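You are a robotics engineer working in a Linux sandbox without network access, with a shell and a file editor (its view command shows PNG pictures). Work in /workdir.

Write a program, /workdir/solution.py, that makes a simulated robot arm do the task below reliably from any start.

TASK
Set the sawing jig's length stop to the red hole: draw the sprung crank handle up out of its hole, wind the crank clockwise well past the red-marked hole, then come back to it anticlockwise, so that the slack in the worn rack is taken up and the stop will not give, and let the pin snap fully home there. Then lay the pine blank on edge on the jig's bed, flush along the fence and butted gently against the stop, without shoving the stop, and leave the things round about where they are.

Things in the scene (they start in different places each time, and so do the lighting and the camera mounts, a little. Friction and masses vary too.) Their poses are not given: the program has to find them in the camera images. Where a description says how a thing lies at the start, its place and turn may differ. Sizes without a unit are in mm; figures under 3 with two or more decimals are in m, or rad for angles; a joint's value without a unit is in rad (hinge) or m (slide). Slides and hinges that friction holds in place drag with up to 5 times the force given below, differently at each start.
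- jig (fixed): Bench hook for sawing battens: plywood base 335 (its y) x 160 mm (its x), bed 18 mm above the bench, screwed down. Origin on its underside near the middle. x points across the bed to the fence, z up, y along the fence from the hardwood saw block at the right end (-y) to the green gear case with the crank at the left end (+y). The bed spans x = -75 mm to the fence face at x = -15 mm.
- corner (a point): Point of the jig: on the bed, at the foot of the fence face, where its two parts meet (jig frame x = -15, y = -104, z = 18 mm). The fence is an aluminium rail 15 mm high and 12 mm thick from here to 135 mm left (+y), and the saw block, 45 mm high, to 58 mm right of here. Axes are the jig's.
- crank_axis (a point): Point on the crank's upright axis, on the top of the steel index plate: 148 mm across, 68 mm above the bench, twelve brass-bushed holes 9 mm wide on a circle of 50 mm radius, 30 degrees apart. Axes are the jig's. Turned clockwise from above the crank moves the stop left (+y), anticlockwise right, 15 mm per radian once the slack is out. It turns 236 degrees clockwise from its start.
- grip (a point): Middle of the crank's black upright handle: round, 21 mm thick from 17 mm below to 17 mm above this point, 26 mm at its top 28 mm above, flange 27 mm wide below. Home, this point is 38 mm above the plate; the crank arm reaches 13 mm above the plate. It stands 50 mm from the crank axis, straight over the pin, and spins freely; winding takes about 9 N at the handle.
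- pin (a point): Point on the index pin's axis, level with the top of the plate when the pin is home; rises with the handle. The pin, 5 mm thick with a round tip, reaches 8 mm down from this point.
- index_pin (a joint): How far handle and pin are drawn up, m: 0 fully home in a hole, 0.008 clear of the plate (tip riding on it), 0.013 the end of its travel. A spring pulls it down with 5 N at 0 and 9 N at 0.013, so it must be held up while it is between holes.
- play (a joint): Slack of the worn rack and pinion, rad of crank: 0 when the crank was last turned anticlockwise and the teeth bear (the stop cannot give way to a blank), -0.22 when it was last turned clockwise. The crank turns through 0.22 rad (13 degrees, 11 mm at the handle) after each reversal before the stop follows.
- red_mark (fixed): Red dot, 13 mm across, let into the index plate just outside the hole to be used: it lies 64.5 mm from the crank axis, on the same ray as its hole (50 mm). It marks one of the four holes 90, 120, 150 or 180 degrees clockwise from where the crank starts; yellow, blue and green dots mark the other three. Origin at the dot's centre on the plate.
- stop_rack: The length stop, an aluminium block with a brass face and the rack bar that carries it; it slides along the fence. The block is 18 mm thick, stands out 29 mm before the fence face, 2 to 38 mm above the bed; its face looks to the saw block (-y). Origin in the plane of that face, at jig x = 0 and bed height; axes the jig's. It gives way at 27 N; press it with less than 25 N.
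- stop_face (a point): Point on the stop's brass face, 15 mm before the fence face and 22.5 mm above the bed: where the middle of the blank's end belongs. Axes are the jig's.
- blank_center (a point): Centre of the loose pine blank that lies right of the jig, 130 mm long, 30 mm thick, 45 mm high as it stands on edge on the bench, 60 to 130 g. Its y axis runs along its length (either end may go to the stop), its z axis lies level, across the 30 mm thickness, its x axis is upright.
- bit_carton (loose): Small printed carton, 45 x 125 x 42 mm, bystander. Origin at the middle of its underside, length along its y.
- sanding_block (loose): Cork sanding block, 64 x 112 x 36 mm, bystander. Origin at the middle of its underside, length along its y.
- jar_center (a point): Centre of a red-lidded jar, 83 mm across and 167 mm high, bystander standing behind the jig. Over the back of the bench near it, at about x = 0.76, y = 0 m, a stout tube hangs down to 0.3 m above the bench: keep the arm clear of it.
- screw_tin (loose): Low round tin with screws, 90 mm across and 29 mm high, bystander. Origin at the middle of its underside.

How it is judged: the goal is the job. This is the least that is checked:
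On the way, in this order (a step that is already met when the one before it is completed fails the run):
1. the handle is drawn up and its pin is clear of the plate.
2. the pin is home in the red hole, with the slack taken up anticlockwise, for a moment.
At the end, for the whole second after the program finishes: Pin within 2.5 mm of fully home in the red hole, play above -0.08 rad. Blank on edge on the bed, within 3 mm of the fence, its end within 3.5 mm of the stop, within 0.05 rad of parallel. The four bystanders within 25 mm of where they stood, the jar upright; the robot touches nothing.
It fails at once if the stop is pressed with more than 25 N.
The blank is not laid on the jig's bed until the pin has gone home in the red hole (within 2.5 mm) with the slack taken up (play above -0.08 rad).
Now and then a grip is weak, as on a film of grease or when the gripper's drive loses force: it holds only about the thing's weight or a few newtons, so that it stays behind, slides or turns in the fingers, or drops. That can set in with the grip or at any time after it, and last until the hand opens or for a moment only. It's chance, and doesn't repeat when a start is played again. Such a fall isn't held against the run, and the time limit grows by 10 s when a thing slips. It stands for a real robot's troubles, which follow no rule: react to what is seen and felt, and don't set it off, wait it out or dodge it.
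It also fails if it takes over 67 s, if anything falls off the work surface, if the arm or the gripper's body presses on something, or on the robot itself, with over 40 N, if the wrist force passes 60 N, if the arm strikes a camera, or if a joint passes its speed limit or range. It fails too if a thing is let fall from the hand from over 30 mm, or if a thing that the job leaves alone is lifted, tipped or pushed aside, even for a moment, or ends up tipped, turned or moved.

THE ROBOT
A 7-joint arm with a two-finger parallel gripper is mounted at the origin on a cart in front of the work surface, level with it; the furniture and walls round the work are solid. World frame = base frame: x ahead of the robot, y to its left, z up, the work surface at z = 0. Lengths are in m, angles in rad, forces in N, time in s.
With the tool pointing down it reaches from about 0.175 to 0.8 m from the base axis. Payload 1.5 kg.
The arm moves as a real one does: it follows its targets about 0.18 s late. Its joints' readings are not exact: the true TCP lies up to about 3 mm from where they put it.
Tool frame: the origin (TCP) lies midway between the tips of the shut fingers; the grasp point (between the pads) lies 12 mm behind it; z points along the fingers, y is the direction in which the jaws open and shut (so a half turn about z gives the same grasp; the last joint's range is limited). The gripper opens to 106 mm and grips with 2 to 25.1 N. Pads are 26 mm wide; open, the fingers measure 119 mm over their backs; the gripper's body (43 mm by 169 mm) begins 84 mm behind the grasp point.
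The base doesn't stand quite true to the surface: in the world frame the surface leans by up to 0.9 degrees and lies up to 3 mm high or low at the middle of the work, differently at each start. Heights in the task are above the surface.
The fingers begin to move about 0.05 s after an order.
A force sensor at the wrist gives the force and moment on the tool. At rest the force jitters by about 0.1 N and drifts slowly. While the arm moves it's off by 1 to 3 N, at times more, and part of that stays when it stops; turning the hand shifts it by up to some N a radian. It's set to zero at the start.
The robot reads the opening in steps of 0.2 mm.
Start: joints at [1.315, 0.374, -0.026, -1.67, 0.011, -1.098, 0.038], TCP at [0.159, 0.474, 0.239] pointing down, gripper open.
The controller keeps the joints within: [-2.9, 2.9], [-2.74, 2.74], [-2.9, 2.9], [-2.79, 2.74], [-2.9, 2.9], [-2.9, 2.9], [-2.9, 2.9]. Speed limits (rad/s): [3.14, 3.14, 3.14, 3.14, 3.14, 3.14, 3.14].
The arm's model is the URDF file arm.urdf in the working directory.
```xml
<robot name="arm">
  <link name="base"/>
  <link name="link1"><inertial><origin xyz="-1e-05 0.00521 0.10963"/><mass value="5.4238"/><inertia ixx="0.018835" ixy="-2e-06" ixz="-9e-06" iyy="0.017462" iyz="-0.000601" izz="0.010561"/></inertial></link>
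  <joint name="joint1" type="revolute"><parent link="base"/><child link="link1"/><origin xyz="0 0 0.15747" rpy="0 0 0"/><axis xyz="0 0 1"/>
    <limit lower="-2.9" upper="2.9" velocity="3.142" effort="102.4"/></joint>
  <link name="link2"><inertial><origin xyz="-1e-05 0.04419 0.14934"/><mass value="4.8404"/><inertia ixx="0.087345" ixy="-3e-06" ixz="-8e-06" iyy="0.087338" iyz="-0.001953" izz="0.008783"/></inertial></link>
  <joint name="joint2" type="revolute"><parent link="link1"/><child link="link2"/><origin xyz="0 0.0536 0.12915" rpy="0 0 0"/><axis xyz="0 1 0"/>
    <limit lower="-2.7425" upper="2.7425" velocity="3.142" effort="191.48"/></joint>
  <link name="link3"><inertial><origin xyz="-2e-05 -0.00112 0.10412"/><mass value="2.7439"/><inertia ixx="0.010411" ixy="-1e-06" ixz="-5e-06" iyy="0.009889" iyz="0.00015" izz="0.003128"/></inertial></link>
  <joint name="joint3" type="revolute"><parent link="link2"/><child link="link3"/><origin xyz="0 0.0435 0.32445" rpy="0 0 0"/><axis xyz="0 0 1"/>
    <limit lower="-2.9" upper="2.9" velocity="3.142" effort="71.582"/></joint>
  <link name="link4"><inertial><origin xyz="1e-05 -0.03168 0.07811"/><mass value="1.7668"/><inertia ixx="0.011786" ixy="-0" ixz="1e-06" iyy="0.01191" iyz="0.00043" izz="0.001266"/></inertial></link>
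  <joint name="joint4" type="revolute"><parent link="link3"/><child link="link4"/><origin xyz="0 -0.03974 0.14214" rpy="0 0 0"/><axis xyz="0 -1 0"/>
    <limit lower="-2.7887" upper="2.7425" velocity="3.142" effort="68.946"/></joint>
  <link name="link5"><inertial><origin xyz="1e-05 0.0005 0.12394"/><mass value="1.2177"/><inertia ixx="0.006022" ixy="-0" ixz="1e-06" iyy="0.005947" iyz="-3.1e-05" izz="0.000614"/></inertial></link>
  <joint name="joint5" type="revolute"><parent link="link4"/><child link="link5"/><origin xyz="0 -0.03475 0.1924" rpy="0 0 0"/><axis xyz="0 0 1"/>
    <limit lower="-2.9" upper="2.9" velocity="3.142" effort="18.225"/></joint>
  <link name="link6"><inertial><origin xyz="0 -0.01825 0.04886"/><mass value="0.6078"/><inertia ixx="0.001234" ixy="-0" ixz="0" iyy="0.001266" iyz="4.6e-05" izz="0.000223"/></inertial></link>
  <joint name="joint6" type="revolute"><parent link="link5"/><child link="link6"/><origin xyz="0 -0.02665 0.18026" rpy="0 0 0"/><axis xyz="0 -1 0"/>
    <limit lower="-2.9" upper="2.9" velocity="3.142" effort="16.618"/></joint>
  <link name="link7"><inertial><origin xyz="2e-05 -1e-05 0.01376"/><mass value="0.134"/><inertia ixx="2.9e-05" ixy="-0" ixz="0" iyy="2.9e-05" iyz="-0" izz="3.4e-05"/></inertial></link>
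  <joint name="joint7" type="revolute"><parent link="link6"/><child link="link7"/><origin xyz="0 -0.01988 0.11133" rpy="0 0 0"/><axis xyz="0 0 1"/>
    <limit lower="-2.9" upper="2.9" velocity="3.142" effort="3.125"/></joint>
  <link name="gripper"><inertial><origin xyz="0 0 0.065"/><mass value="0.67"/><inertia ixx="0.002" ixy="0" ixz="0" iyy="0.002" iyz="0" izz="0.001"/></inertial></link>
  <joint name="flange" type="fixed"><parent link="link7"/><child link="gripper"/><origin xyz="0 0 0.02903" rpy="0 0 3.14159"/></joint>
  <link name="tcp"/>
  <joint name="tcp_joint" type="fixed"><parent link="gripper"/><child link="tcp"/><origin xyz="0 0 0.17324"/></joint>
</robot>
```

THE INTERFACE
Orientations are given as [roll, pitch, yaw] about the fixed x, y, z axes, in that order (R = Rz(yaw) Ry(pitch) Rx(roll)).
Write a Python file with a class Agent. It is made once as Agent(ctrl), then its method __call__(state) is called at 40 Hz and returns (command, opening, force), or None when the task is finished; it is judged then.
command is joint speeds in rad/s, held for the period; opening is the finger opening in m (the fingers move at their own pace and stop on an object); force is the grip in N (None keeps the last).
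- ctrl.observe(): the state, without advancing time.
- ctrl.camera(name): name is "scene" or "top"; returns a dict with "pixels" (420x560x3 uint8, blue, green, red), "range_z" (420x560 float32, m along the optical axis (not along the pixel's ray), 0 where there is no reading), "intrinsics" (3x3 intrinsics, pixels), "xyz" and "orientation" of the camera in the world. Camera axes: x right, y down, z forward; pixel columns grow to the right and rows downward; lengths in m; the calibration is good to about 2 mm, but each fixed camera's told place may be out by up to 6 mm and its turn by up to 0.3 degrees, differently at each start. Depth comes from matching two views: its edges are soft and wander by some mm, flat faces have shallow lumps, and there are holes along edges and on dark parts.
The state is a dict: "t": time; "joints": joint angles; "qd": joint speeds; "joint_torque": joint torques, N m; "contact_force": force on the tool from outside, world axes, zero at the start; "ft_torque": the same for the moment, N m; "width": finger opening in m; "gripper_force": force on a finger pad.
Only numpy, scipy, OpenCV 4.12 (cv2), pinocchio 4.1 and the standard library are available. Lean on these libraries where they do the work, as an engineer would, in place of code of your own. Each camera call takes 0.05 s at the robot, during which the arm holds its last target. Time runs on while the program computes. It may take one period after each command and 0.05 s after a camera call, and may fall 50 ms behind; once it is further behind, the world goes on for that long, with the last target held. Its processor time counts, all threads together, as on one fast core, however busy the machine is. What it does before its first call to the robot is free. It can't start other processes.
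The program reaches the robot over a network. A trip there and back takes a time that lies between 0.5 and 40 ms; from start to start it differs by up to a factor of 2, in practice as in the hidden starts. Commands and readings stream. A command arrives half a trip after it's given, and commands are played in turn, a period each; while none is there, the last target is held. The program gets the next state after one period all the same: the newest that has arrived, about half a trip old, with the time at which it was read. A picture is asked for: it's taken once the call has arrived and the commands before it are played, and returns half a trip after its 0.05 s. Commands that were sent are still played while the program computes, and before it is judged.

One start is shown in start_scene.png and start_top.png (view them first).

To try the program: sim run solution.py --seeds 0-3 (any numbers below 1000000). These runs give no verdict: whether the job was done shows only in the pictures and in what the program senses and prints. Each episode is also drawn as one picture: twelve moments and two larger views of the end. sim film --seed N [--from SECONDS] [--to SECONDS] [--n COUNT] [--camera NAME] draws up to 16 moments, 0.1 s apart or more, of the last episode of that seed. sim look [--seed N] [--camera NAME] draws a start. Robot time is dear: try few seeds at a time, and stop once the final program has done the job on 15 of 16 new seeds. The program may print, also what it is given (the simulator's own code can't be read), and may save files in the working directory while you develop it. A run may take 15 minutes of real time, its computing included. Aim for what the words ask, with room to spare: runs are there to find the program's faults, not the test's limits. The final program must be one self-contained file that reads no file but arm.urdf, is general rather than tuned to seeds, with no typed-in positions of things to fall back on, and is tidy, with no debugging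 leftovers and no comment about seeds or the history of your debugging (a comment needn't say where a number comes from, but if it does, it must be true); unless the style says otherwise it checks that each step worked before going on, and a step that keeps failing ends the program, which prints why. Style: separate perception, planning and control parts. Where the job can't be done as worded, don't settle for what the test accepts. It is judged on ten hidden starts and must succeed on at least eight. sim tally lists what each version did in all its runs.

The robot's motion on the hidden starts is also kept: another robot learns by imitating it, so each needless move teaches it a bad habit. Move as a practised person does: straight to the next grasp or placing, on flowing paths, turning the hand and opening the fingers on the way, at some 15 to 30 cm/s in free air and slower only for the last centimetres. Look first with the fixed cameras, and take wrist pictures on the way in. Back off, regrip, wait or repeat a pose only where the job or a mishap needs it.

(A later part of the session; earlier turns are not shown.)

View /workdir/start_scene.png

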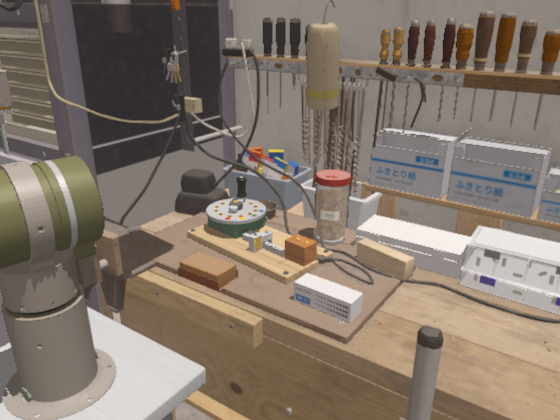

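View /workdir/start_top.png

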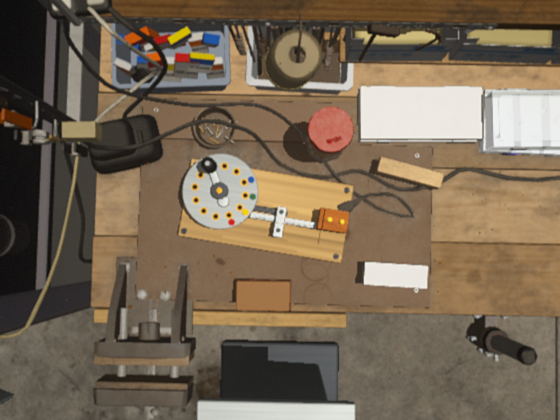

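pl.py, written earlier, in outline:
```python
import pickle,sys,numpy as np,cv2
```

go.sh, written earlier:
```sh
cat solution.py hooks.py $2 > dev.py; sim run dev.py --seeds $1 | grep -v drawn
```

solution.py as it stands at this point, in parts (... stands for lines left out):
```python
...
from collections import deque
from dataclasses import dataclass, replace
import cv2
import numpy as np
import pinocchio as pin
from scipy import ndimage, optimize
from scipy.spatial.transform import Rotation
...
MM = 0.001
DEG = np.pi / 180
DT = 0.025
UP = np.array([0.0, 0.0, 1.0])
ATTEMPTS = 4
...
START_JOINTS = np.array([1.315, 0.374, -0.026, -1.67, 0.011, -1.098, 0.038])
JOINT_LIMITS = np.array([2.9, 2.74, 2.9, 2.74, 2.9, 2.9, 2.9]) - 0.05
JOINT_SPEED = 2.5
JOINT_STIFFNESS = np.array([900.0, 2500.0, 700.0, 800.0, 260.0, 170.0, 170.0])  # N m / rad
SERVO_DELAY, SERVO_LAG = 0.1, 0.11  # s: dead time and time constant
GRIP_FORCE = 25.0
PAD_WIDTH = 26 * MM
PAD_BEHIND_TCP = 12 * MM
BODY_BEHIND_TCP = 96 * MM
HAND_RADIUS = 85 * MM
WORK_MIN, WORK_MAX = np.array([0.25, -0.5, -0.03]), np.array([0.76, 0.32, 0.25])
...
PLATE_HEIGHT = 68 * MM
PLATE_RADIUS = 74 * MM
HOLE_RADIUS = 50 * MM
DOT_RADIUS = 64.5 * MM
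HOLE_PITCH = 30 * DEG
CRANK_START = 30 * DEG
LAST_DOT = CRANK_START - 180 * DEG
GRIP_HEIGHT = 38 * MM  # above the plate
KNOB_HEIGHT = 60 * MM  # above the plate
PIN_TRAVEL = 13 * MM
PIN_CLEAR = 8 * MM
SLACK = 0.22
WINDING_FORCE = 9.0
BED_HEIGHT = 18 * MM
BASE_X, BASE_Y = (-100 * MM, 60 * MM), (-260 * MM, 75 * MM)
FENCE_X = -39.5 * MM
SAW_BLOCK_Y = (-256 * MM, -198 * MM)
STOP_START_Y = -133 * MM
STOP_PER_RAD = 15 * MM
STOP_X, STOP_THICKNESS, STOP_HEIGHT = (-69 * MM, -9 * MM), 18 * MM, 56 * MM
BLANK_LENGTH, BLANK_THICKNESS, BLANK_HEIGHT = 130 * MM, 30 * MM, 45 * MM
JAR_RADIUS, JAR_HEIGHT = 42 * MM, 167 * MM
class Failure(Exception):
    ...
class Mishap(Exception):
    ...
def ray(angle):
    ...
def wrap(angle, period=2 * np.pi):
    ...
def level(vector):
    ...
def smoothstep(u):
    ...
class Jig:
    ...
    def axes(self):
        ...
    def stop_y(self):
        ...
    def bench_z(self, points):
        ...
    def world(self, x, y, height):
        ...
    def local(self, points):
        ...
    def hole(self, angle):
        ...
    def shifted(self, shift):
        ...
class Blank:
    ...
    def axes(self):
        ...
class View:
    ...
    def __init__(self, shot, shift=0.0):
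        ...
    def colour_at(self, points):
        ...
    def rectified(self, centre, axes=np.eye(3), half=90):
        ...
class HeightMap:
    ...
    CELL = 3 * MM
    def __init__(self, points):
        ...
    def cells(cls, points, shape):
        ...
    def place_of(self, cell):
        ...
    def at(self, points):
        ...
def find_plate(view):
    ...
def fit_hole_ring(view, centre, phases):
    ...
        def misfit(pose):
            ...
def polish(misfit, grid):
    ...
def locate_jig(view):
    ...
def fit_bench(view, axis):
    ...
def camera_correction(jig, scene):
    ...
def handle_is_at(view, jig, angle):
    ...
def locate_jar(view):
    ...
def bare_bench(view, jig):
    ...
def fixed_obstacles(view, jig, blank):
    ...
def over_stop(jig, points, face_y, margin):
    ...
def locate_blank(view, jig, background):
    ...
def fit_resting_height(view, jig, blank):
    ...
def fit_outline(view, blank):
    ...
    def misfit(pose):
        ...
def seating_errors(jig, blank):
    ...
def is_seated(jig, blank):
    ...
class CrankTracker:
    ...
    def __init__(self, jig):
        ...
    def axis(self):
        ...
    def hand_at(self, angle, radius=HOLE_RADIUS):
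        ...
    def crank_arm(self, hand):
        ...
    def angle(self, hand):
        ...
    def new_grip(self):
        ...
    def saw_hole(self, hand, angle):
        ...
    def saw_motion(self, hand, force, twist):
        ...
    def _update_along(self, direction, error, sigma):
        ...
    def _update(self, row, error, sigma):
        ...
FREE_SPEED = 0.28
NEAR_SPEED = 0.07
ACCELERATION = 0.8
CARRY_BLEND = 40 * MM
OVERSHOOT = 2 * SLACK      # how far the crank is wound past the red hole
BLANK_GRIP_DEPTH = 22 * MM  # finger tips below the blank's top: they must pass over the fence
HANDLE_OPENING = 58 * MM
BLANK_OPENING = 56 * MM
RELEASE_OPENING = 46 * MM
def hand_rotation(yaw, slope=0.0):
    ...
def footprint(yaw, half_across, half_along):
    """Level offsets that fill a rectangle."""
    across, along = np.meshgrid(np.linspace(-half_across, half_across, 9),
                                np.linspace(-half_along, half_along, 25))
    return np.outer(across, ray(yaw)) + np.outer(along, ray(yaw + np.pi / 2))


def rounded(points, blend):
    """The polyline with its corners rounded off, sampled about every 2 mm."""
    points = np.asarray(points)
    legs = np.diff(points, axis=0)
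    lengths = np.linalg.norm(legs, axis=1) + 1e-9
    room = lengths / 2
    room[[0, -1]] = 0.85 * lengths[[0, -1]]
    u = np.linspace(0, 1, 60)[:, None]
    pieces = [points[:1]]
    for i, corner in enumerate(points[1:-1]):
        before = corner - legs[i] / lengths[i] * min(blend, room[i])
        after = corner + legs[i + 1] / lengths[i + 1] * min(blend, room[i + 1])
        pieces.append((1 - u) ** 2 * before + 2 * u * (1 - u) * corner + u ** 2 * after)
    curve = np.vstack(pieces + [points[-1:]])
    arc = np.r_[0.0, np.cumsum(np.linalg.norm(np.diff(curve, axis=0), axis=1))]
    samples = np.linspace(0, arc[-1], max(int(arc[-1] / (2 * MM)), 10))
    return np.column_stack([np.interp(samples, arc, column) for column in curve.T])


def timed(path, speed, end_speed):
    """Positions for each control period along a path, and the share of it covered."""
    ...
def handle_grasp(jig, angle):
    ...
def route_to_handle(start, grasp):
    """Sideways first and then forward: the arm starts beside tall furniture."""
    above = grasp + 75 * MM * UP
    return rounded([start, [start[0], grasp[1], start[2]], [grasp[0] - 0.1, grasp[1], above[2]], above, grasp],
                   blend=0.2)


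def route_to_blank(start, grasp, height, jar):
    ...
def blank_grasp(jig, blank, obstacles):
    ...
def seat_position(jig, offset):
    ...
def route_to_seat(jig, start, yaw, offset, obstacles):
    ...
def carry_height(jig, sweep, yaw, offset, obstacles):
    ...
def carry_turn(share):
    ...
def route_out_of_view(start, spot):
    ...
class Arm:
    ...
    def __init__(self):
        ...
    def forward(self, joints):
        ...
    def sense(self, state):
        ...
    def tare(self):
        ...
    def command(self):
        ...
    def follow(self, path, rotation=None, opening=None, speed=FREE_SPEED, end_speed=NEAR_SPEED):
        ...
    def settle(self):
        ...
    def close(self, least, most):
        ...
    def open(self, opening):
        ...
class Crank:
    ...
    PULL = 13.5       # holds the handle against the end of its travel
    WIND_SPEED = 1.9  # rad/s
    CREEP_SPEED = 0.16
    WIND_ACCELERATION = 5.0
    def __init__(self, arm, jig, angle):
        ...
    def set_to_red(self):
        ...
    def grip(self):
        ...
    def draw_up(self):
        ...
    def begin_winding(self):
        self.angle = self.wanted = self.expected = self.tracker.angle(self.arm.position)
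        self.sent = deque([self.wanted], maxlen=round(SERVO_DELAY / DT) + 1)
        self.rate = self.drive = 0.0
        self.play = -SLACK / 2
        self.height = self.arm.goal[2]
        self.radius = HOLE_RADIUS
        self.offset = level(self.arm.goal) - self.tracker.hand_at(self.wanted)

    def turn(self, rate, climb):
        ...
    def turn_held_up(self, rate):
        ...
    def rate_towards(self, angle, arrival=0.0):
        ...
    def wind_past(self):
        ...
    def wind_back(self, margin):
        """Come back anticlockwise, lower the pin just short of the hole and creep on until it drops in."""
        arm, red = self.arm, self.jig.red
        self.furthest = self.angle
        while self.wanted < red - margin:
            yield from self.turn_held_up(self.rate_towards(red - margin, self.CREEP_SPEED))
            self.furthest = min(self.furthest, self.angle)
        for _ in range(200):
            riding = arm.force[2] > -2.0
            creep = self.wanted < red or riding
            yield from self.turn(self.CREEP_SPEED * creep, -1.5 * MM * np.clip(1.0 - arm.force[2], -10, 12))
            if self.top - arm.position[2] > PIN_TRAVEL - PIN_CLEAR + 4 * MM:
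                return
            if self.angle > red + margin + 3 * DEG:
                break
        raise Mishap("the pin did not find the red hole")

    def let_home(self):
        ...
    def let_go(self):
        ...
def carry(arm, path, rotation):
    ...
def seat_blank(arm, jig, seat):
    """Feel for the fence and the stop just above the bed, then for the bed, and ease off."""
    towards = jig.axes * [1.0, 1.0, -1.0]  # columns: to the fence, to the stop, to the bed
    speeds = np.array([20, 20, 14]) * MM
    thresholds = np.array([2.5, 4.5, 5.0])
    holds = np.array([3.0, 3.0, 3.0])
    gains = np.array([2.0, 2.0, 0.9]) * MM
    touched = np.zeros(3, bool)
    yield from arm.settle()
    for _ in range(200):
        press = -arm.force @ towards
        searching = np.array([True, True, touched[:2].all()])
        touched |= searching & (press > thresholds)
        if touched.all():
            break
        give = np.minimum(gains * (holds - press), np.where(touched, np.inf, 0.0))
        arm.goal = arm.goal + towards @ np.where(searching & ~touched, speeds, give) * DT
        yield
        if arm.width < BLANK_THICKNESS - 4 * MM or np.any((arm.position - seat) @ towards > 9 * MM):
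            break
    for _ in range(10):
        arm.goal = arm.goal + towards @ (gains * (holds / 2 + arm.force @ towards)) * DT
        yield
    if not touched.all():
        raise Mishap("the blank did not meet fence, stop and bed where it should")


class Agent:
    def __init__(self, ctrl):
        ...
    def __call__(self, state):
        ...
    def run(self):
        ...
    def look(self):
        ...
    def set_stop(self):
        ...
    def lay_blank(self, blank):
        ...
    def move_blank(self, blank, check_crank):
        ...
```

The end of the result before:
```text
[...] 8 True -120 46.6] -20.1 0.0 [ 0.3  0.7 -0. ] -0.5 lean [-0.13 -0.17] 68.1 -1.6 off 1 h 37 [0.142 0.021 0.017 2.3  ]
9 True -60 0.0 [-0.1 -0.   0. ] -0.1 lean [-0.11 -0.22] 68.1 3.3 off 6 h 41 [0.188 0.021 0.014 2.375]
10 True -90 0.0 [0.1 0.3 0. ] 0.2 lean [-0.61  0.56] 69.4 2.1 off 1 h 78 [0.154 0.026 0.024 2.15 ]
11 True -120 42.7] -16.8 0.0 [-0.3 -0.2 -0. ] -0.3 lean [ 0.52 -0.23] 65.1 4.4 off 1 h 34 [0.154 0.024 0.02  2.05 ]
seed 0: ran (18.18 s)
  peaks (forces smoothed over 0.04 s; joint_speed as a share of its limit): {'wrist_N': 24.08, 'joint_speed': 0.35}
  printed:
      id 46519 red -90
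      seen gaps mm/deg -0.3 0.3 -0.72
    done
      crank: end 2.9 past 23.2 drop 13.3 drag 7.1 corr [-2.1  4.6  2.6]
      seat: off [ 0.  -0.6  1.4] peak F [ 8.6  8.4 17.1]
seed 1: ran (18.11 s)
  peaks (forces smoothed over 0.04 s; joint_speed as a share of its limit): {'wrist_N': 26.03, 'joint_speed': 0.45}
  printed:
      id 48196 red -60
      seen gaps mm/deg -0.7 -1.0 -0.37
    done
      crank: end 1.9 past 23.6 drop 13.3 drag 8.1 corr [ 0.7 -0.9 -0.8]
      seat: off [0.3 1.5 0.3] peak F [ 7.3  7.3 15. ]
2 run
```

```bash
cd /workdir; cat > pl2.py <<'E'
from pl import *
from solution import ray,DEG
L=pickle.load(open('data/log_%s.pkl'%sys.argv[1],'rb'));a=[float(x) for x in sys.argv[2:4]]
yaw,red=L[0]['jig'][1:]
def f(l):
    an=yaw+l.get('angle',0);return [l['F']@ray(an),l['F']@ray(an+np.pi/2),l['F'][2],l['push']@ray(an+np.pi/2)]
for i,l in enumerate(L):l['v']=np.linalg.norm(l['p']-L[max(i-1,0)]['p'])/.025
plot(L,[('F r/x t/y z push',f),('angle-red',lambda l:np.clip((np.array([l.get('angle',red),l.get('wanted',red)])-red)/DEG,-30,30)),('z',lambda l:np.minimum(np.array([l['p'][2],l['ref'][2]])*1e3,135)),('v',lambda l:l['v']),('seat',lambda l:(l['p']-l.get('seat',l['p']))@np.c_[ray(yaw),ray(yaw+np.pi/2),[0,0,1]]*1e3),('w, gf',lambda l:[min(l['width']*1e3,60),l['gripper_force']])],*a,out=sys.argv[4] if len(sys.argv)>4 else 'pics/a.png')
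E
python3 pl2.py 46519 0 30; python3 pl2.py 48196 0 30 pics/b.png; ls pics
```

View /workdir/pics/a.png

View /workdir/pics/b.png

View /workdir/pics/film_20_0.png

```text
a.png
b.png
c.png
film_15_0.png
film_15_1.png
film_15_2.png
film_18_0.png
film_18_1.png
film_18_2.png
film_20_0.png
film_20_1.png
look_1.png
look_2.png
look_3.png
```

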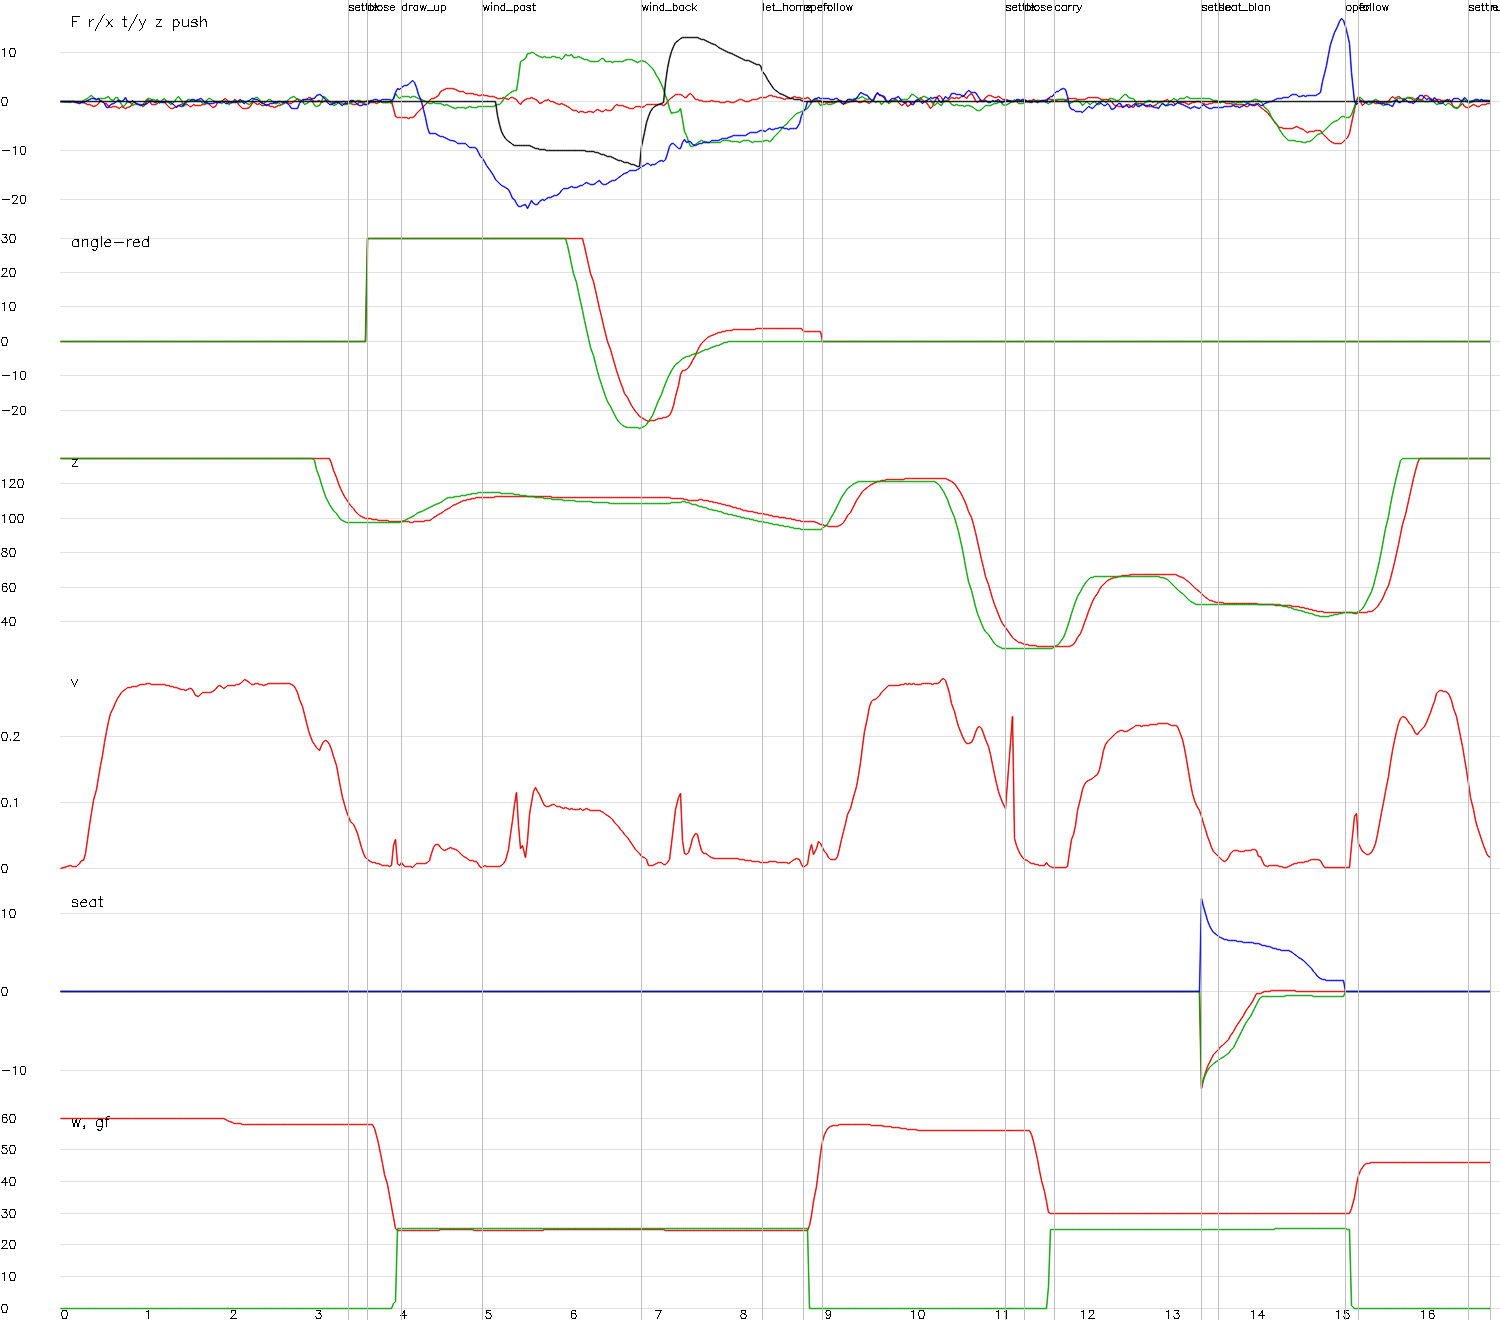

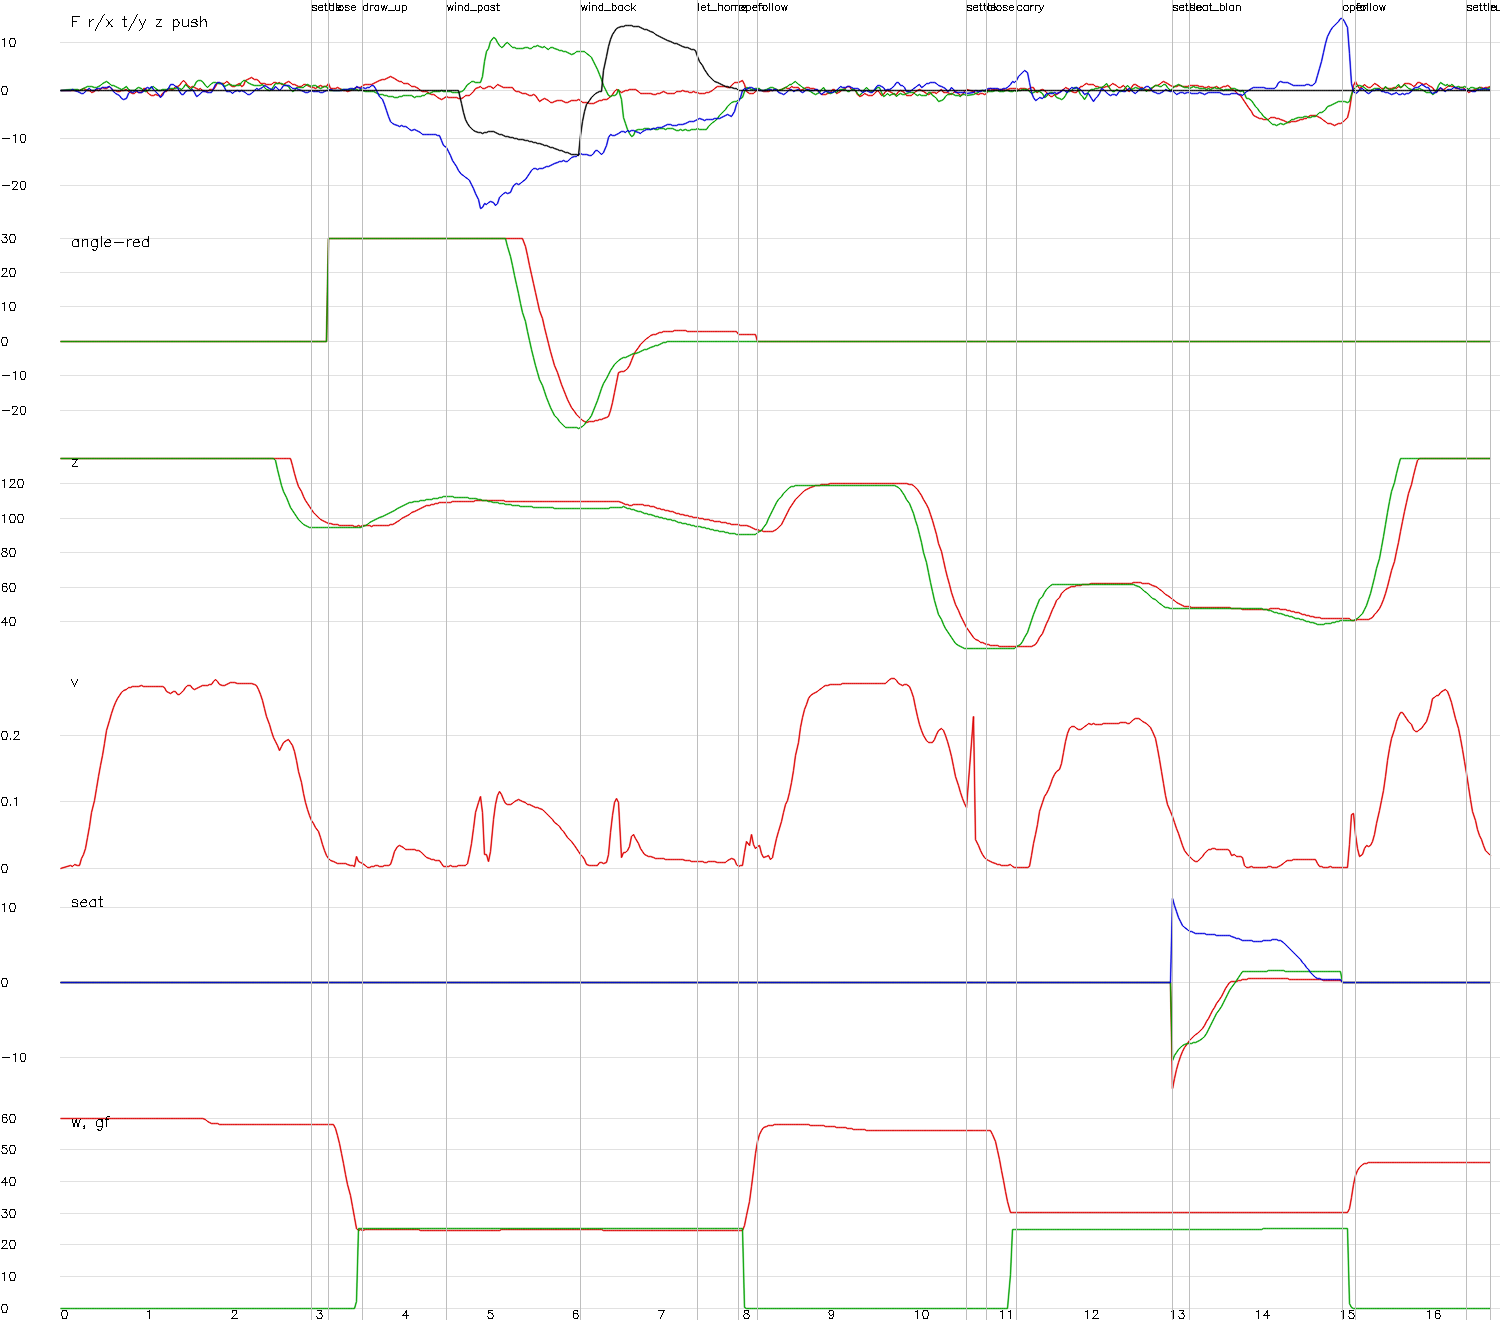

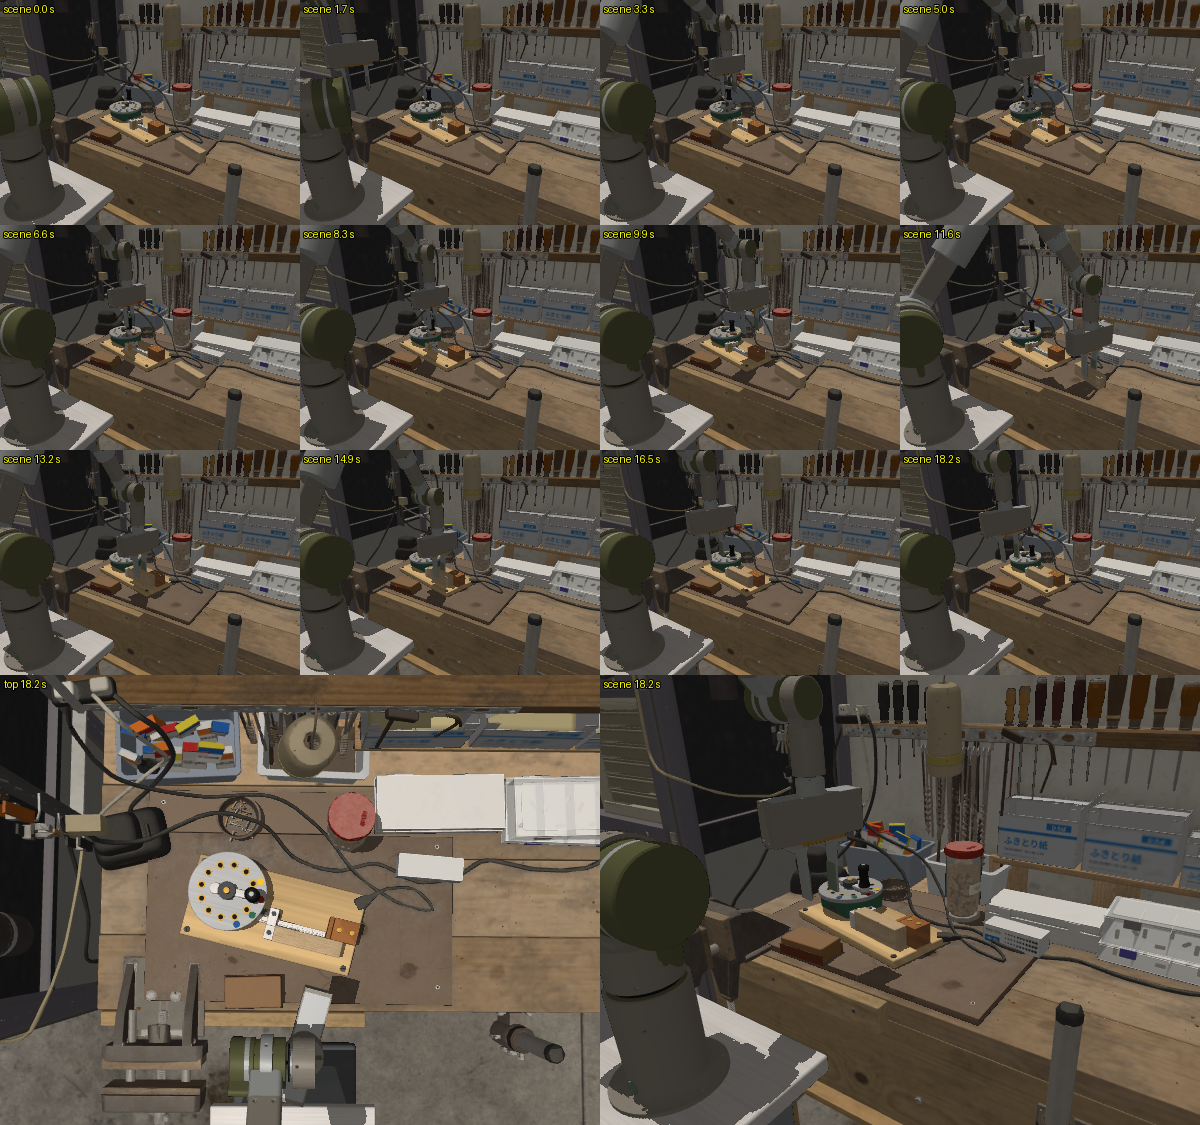

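```bash
cd /workdir; python3 - <<'E'
s=open('solution.py').read()
def R(a,b,n=1):
    global s
    assert s.count(a)>=1,a
    s=s.replace(a,b)
R("self.height = self.arm.goal[2]\n","self.height = self.arm.goal[2] - 1.5 * MM  # the hand is still catching up\n")
R("        self.furthest = self.angle\n        while","        self.furthest = self.angle\n        self.drag = 0.85 * abs(arm.force @ ray(self.jig.yaw + self.angle + np.pi / 2))\n        while")
R("speeds = np.array([20, 20, 14]) * MM","speeds = np.array([20, 20, 11]) * MM")
R("thresholds = np.array([2.5, 4.5, 5.0])","thresholds = np.array([2.5, 4.0, 4.5])")
R('''        touched |= searching & (press > thresholds)
''','''        met = searching & ~touched & (press > thresholds)
        arm.goal = arm.goal - towards @ (met * speeds * SERVO_DELAY)
        touched |= met
''')
a=s.index("def rounded");b=s.index("    curve = np.vstack")
s=s[:a]+'''def rounded(points, blend):
    """The polyline with its corners rounded off (one blend distance, or one each), sampled every 2 mm."""
    points = np.asarray(points)
    legs = np.diff(points, axis=0)
    blends = np.r_[0.0, np.broadcast_to(blend, len(points) - 2), 0.0]
    lengths = np.linalg.norm(legs, axis=1)
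    lengths[[0, -1]] *= 1.15  # keeps the two ends straight
    wanted = blends[:-1] + blends[1:]
    steps = legs / np.maximum(np.linalg.norm(legs, axis=1), wanted)[:, None].clip(1e-9)
    steps[[0, -1]] *= 0.85
    u = np.linspace(0, 1, 60)[:, None]
    pieces = [points[:1]]
    for i in range(1, len(points) - 1):
        before, after = points[i] - blends[i] * steps[i - 1], points[i] + blends[i] * steps[i]
        pieces.append((1 - u) ** 2 * before + 2 * u * (1 - u) * points[i] + u ** 2 * after)
'''.replace("    lengths = np.linalg.norm(legs, axis=1)\n    lengths[[0, -1]] *= 1.15  # keeps the two ends straight\n","").replace("*= 0.85\n","*= 0.85  # keeps the two ends straight\n")+s[b:]
R('''    above = grasp + 75 * MM * UP
    return rounded([start, [start[0], grasp[1], start[2]], [grasp[0] - 0.1, grasp[1], above[2]], above, grasp],
                   blend=0.2)''','''    beside = [start[0], grasp[1], start[2]]
    return rounded([start, beside, grasp + 75 * MM * UP, grasp], blend=[0.35, 0.055])''')
open('solution.py','w').write(s)
E
bash go.sh 2-9
```

```text
seed 2: ran (18.81 s)
  peaks (forces smoothed over 0.04 s; joint_speed as a share of its limit): {'wrist_N': 21.26, 'joint_speed': 0.33}
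  printed:
      id 44711 red -90
      seen gaps mm/deg -0.3 -0.9 -1.91
    done
      crank: end 1.1 past 23.5 drop 13.6 drag 7.2 corr [-0.4  0.7 -0. ]
      seat: off [-0.5  1.6  1.4] peak F [ 6.2  6.3 11.6]
seed 3: ran (17.8 s, 0.06 s of it while the program computed)
  peaks (forces smoothed over 0.04 s; joint_speed as a share of its limit): {'wrist_N': 20.89, 'joint_speed': 0.39}
  printed:
      id 44500 red -90
      seen gaps mm/deg -0.9 0.6 -0.34
    done
      crank: end 1.0 past 23.5 drop 13.4 drag 7.2 corr [-1.1  3.2  2.6]
      seat: off [1.  0.3 1.8] peak F [ 6.   6.1 11.9]
seed 4: ran (22.99 s)
  peaks (forces smoothed over 0.04 s; joint_speed as a share of its limit): {'wrist_N': 21.47, 'joint_speed': 0.45}
  printed:
      id 47908 red -60
    blank: the blank slipped out of the fingers
      seen gaps mm/deg -181.1 175.8 36.59
    blank: not seated against fence and stop
      seen gaps mm/deg -1.0 -0.5 -0.63
    done
      crank: end 0.3 past 23.5 drop 13.4 drag 7.2 corr [ 2.4 -0.4 -0.1]
      seat: off [ 1.3 -0.1  1.4] peak F [ 6.   6.9 10.4]
seed 5: ran (18.48 s)
  peaks (forces smoothed over 0.04 s; joint_speed as a share of its limit): {'wrist_N': 21.9, 'joint_speed': 0.33}
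  printed:
      id 44161 red -120
      seen gaps mm/deg -1.1 0.0 -0.26
    done
      crank: end 1.5 past 24.8 drop 13.9 drag 6.6 corr [-0.7  1.6  0.9]
      seat: off [-0.2  0.6  1. ] peak F [ 6.7  6.9 12.3]
seed 6: ran (19.16 s)
  peaks (forces smoothed over 0.04 s; joint_speed as a share of its limit): {'wrist_N': 19.97, 'joint_speed': 0.35}
  printed:
      id 46424 red -120
      seen gaps mm/deg -0.6 -0.4 -0.3
    done
      crank: end 1.4 past 24.2 drop 13.9 drag 7.0 corr [-1.7  0.8 -0.9]
      seat: off [-1.6  0.7  1.6] peak F [ 6.1  6.5 11.3]
seed 7: ran (18.65 s, 0.07 s of it while the program computed)
  peaks (forces smoothed over 0.04 s; joint_speed as a share of its limit): {'wrist_N': 21.97, 'joint_speed': 0.32}
  printed:
      id 45612 red -120
      seen gaps mm/deg -1.6 -0.4 -0.96
    done
      crank: end 1.6 past 24.5 drop 13.7 drag 6.4 corr [-1.1  3.2  2.4]
      seat: off [ 0.1 -0.1  1.1] peak F [ 6.5  6.5 10.8]
seed 8: ran (18.33 s, 0.05 s of it while the program computed)
  peaks (forces smoothed over 0.04 s; joint_speed as a share of its limit): {'wrist_N': 19.98, 'joint_speed': 0.41}
  printed:
      id 44747 red -120
      seen gaps mm/deg -1.0 0.1 -0.28
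    done
      crank: end 1.9 past 24.2 drop 13.8 drag 6.2 corr [-3.1  2.3  1.2]
      seat: off [-0.5 -1.1  1.1] peak F [ 6.8  6.3 10.7]
seed 9: ran (17.98 s)
  peaks (forces smoothed over 0.04 s; joint_speed as a share of its limit): {'wrist_N': 19.23, 'joint_speed': 0.44}
  printed:
      id 45314 red -60
      seen gaps mm/deg 0.5 0.5 -0.07
    done
      crank: end 0.6 past 24.0 drop 13.6 drag 8.3 corr [-3.7 -1.  -1.6]
      seat: off [-1.1 -1.   1.2] peak F [5.7 6.1 9.7]
8 run
```

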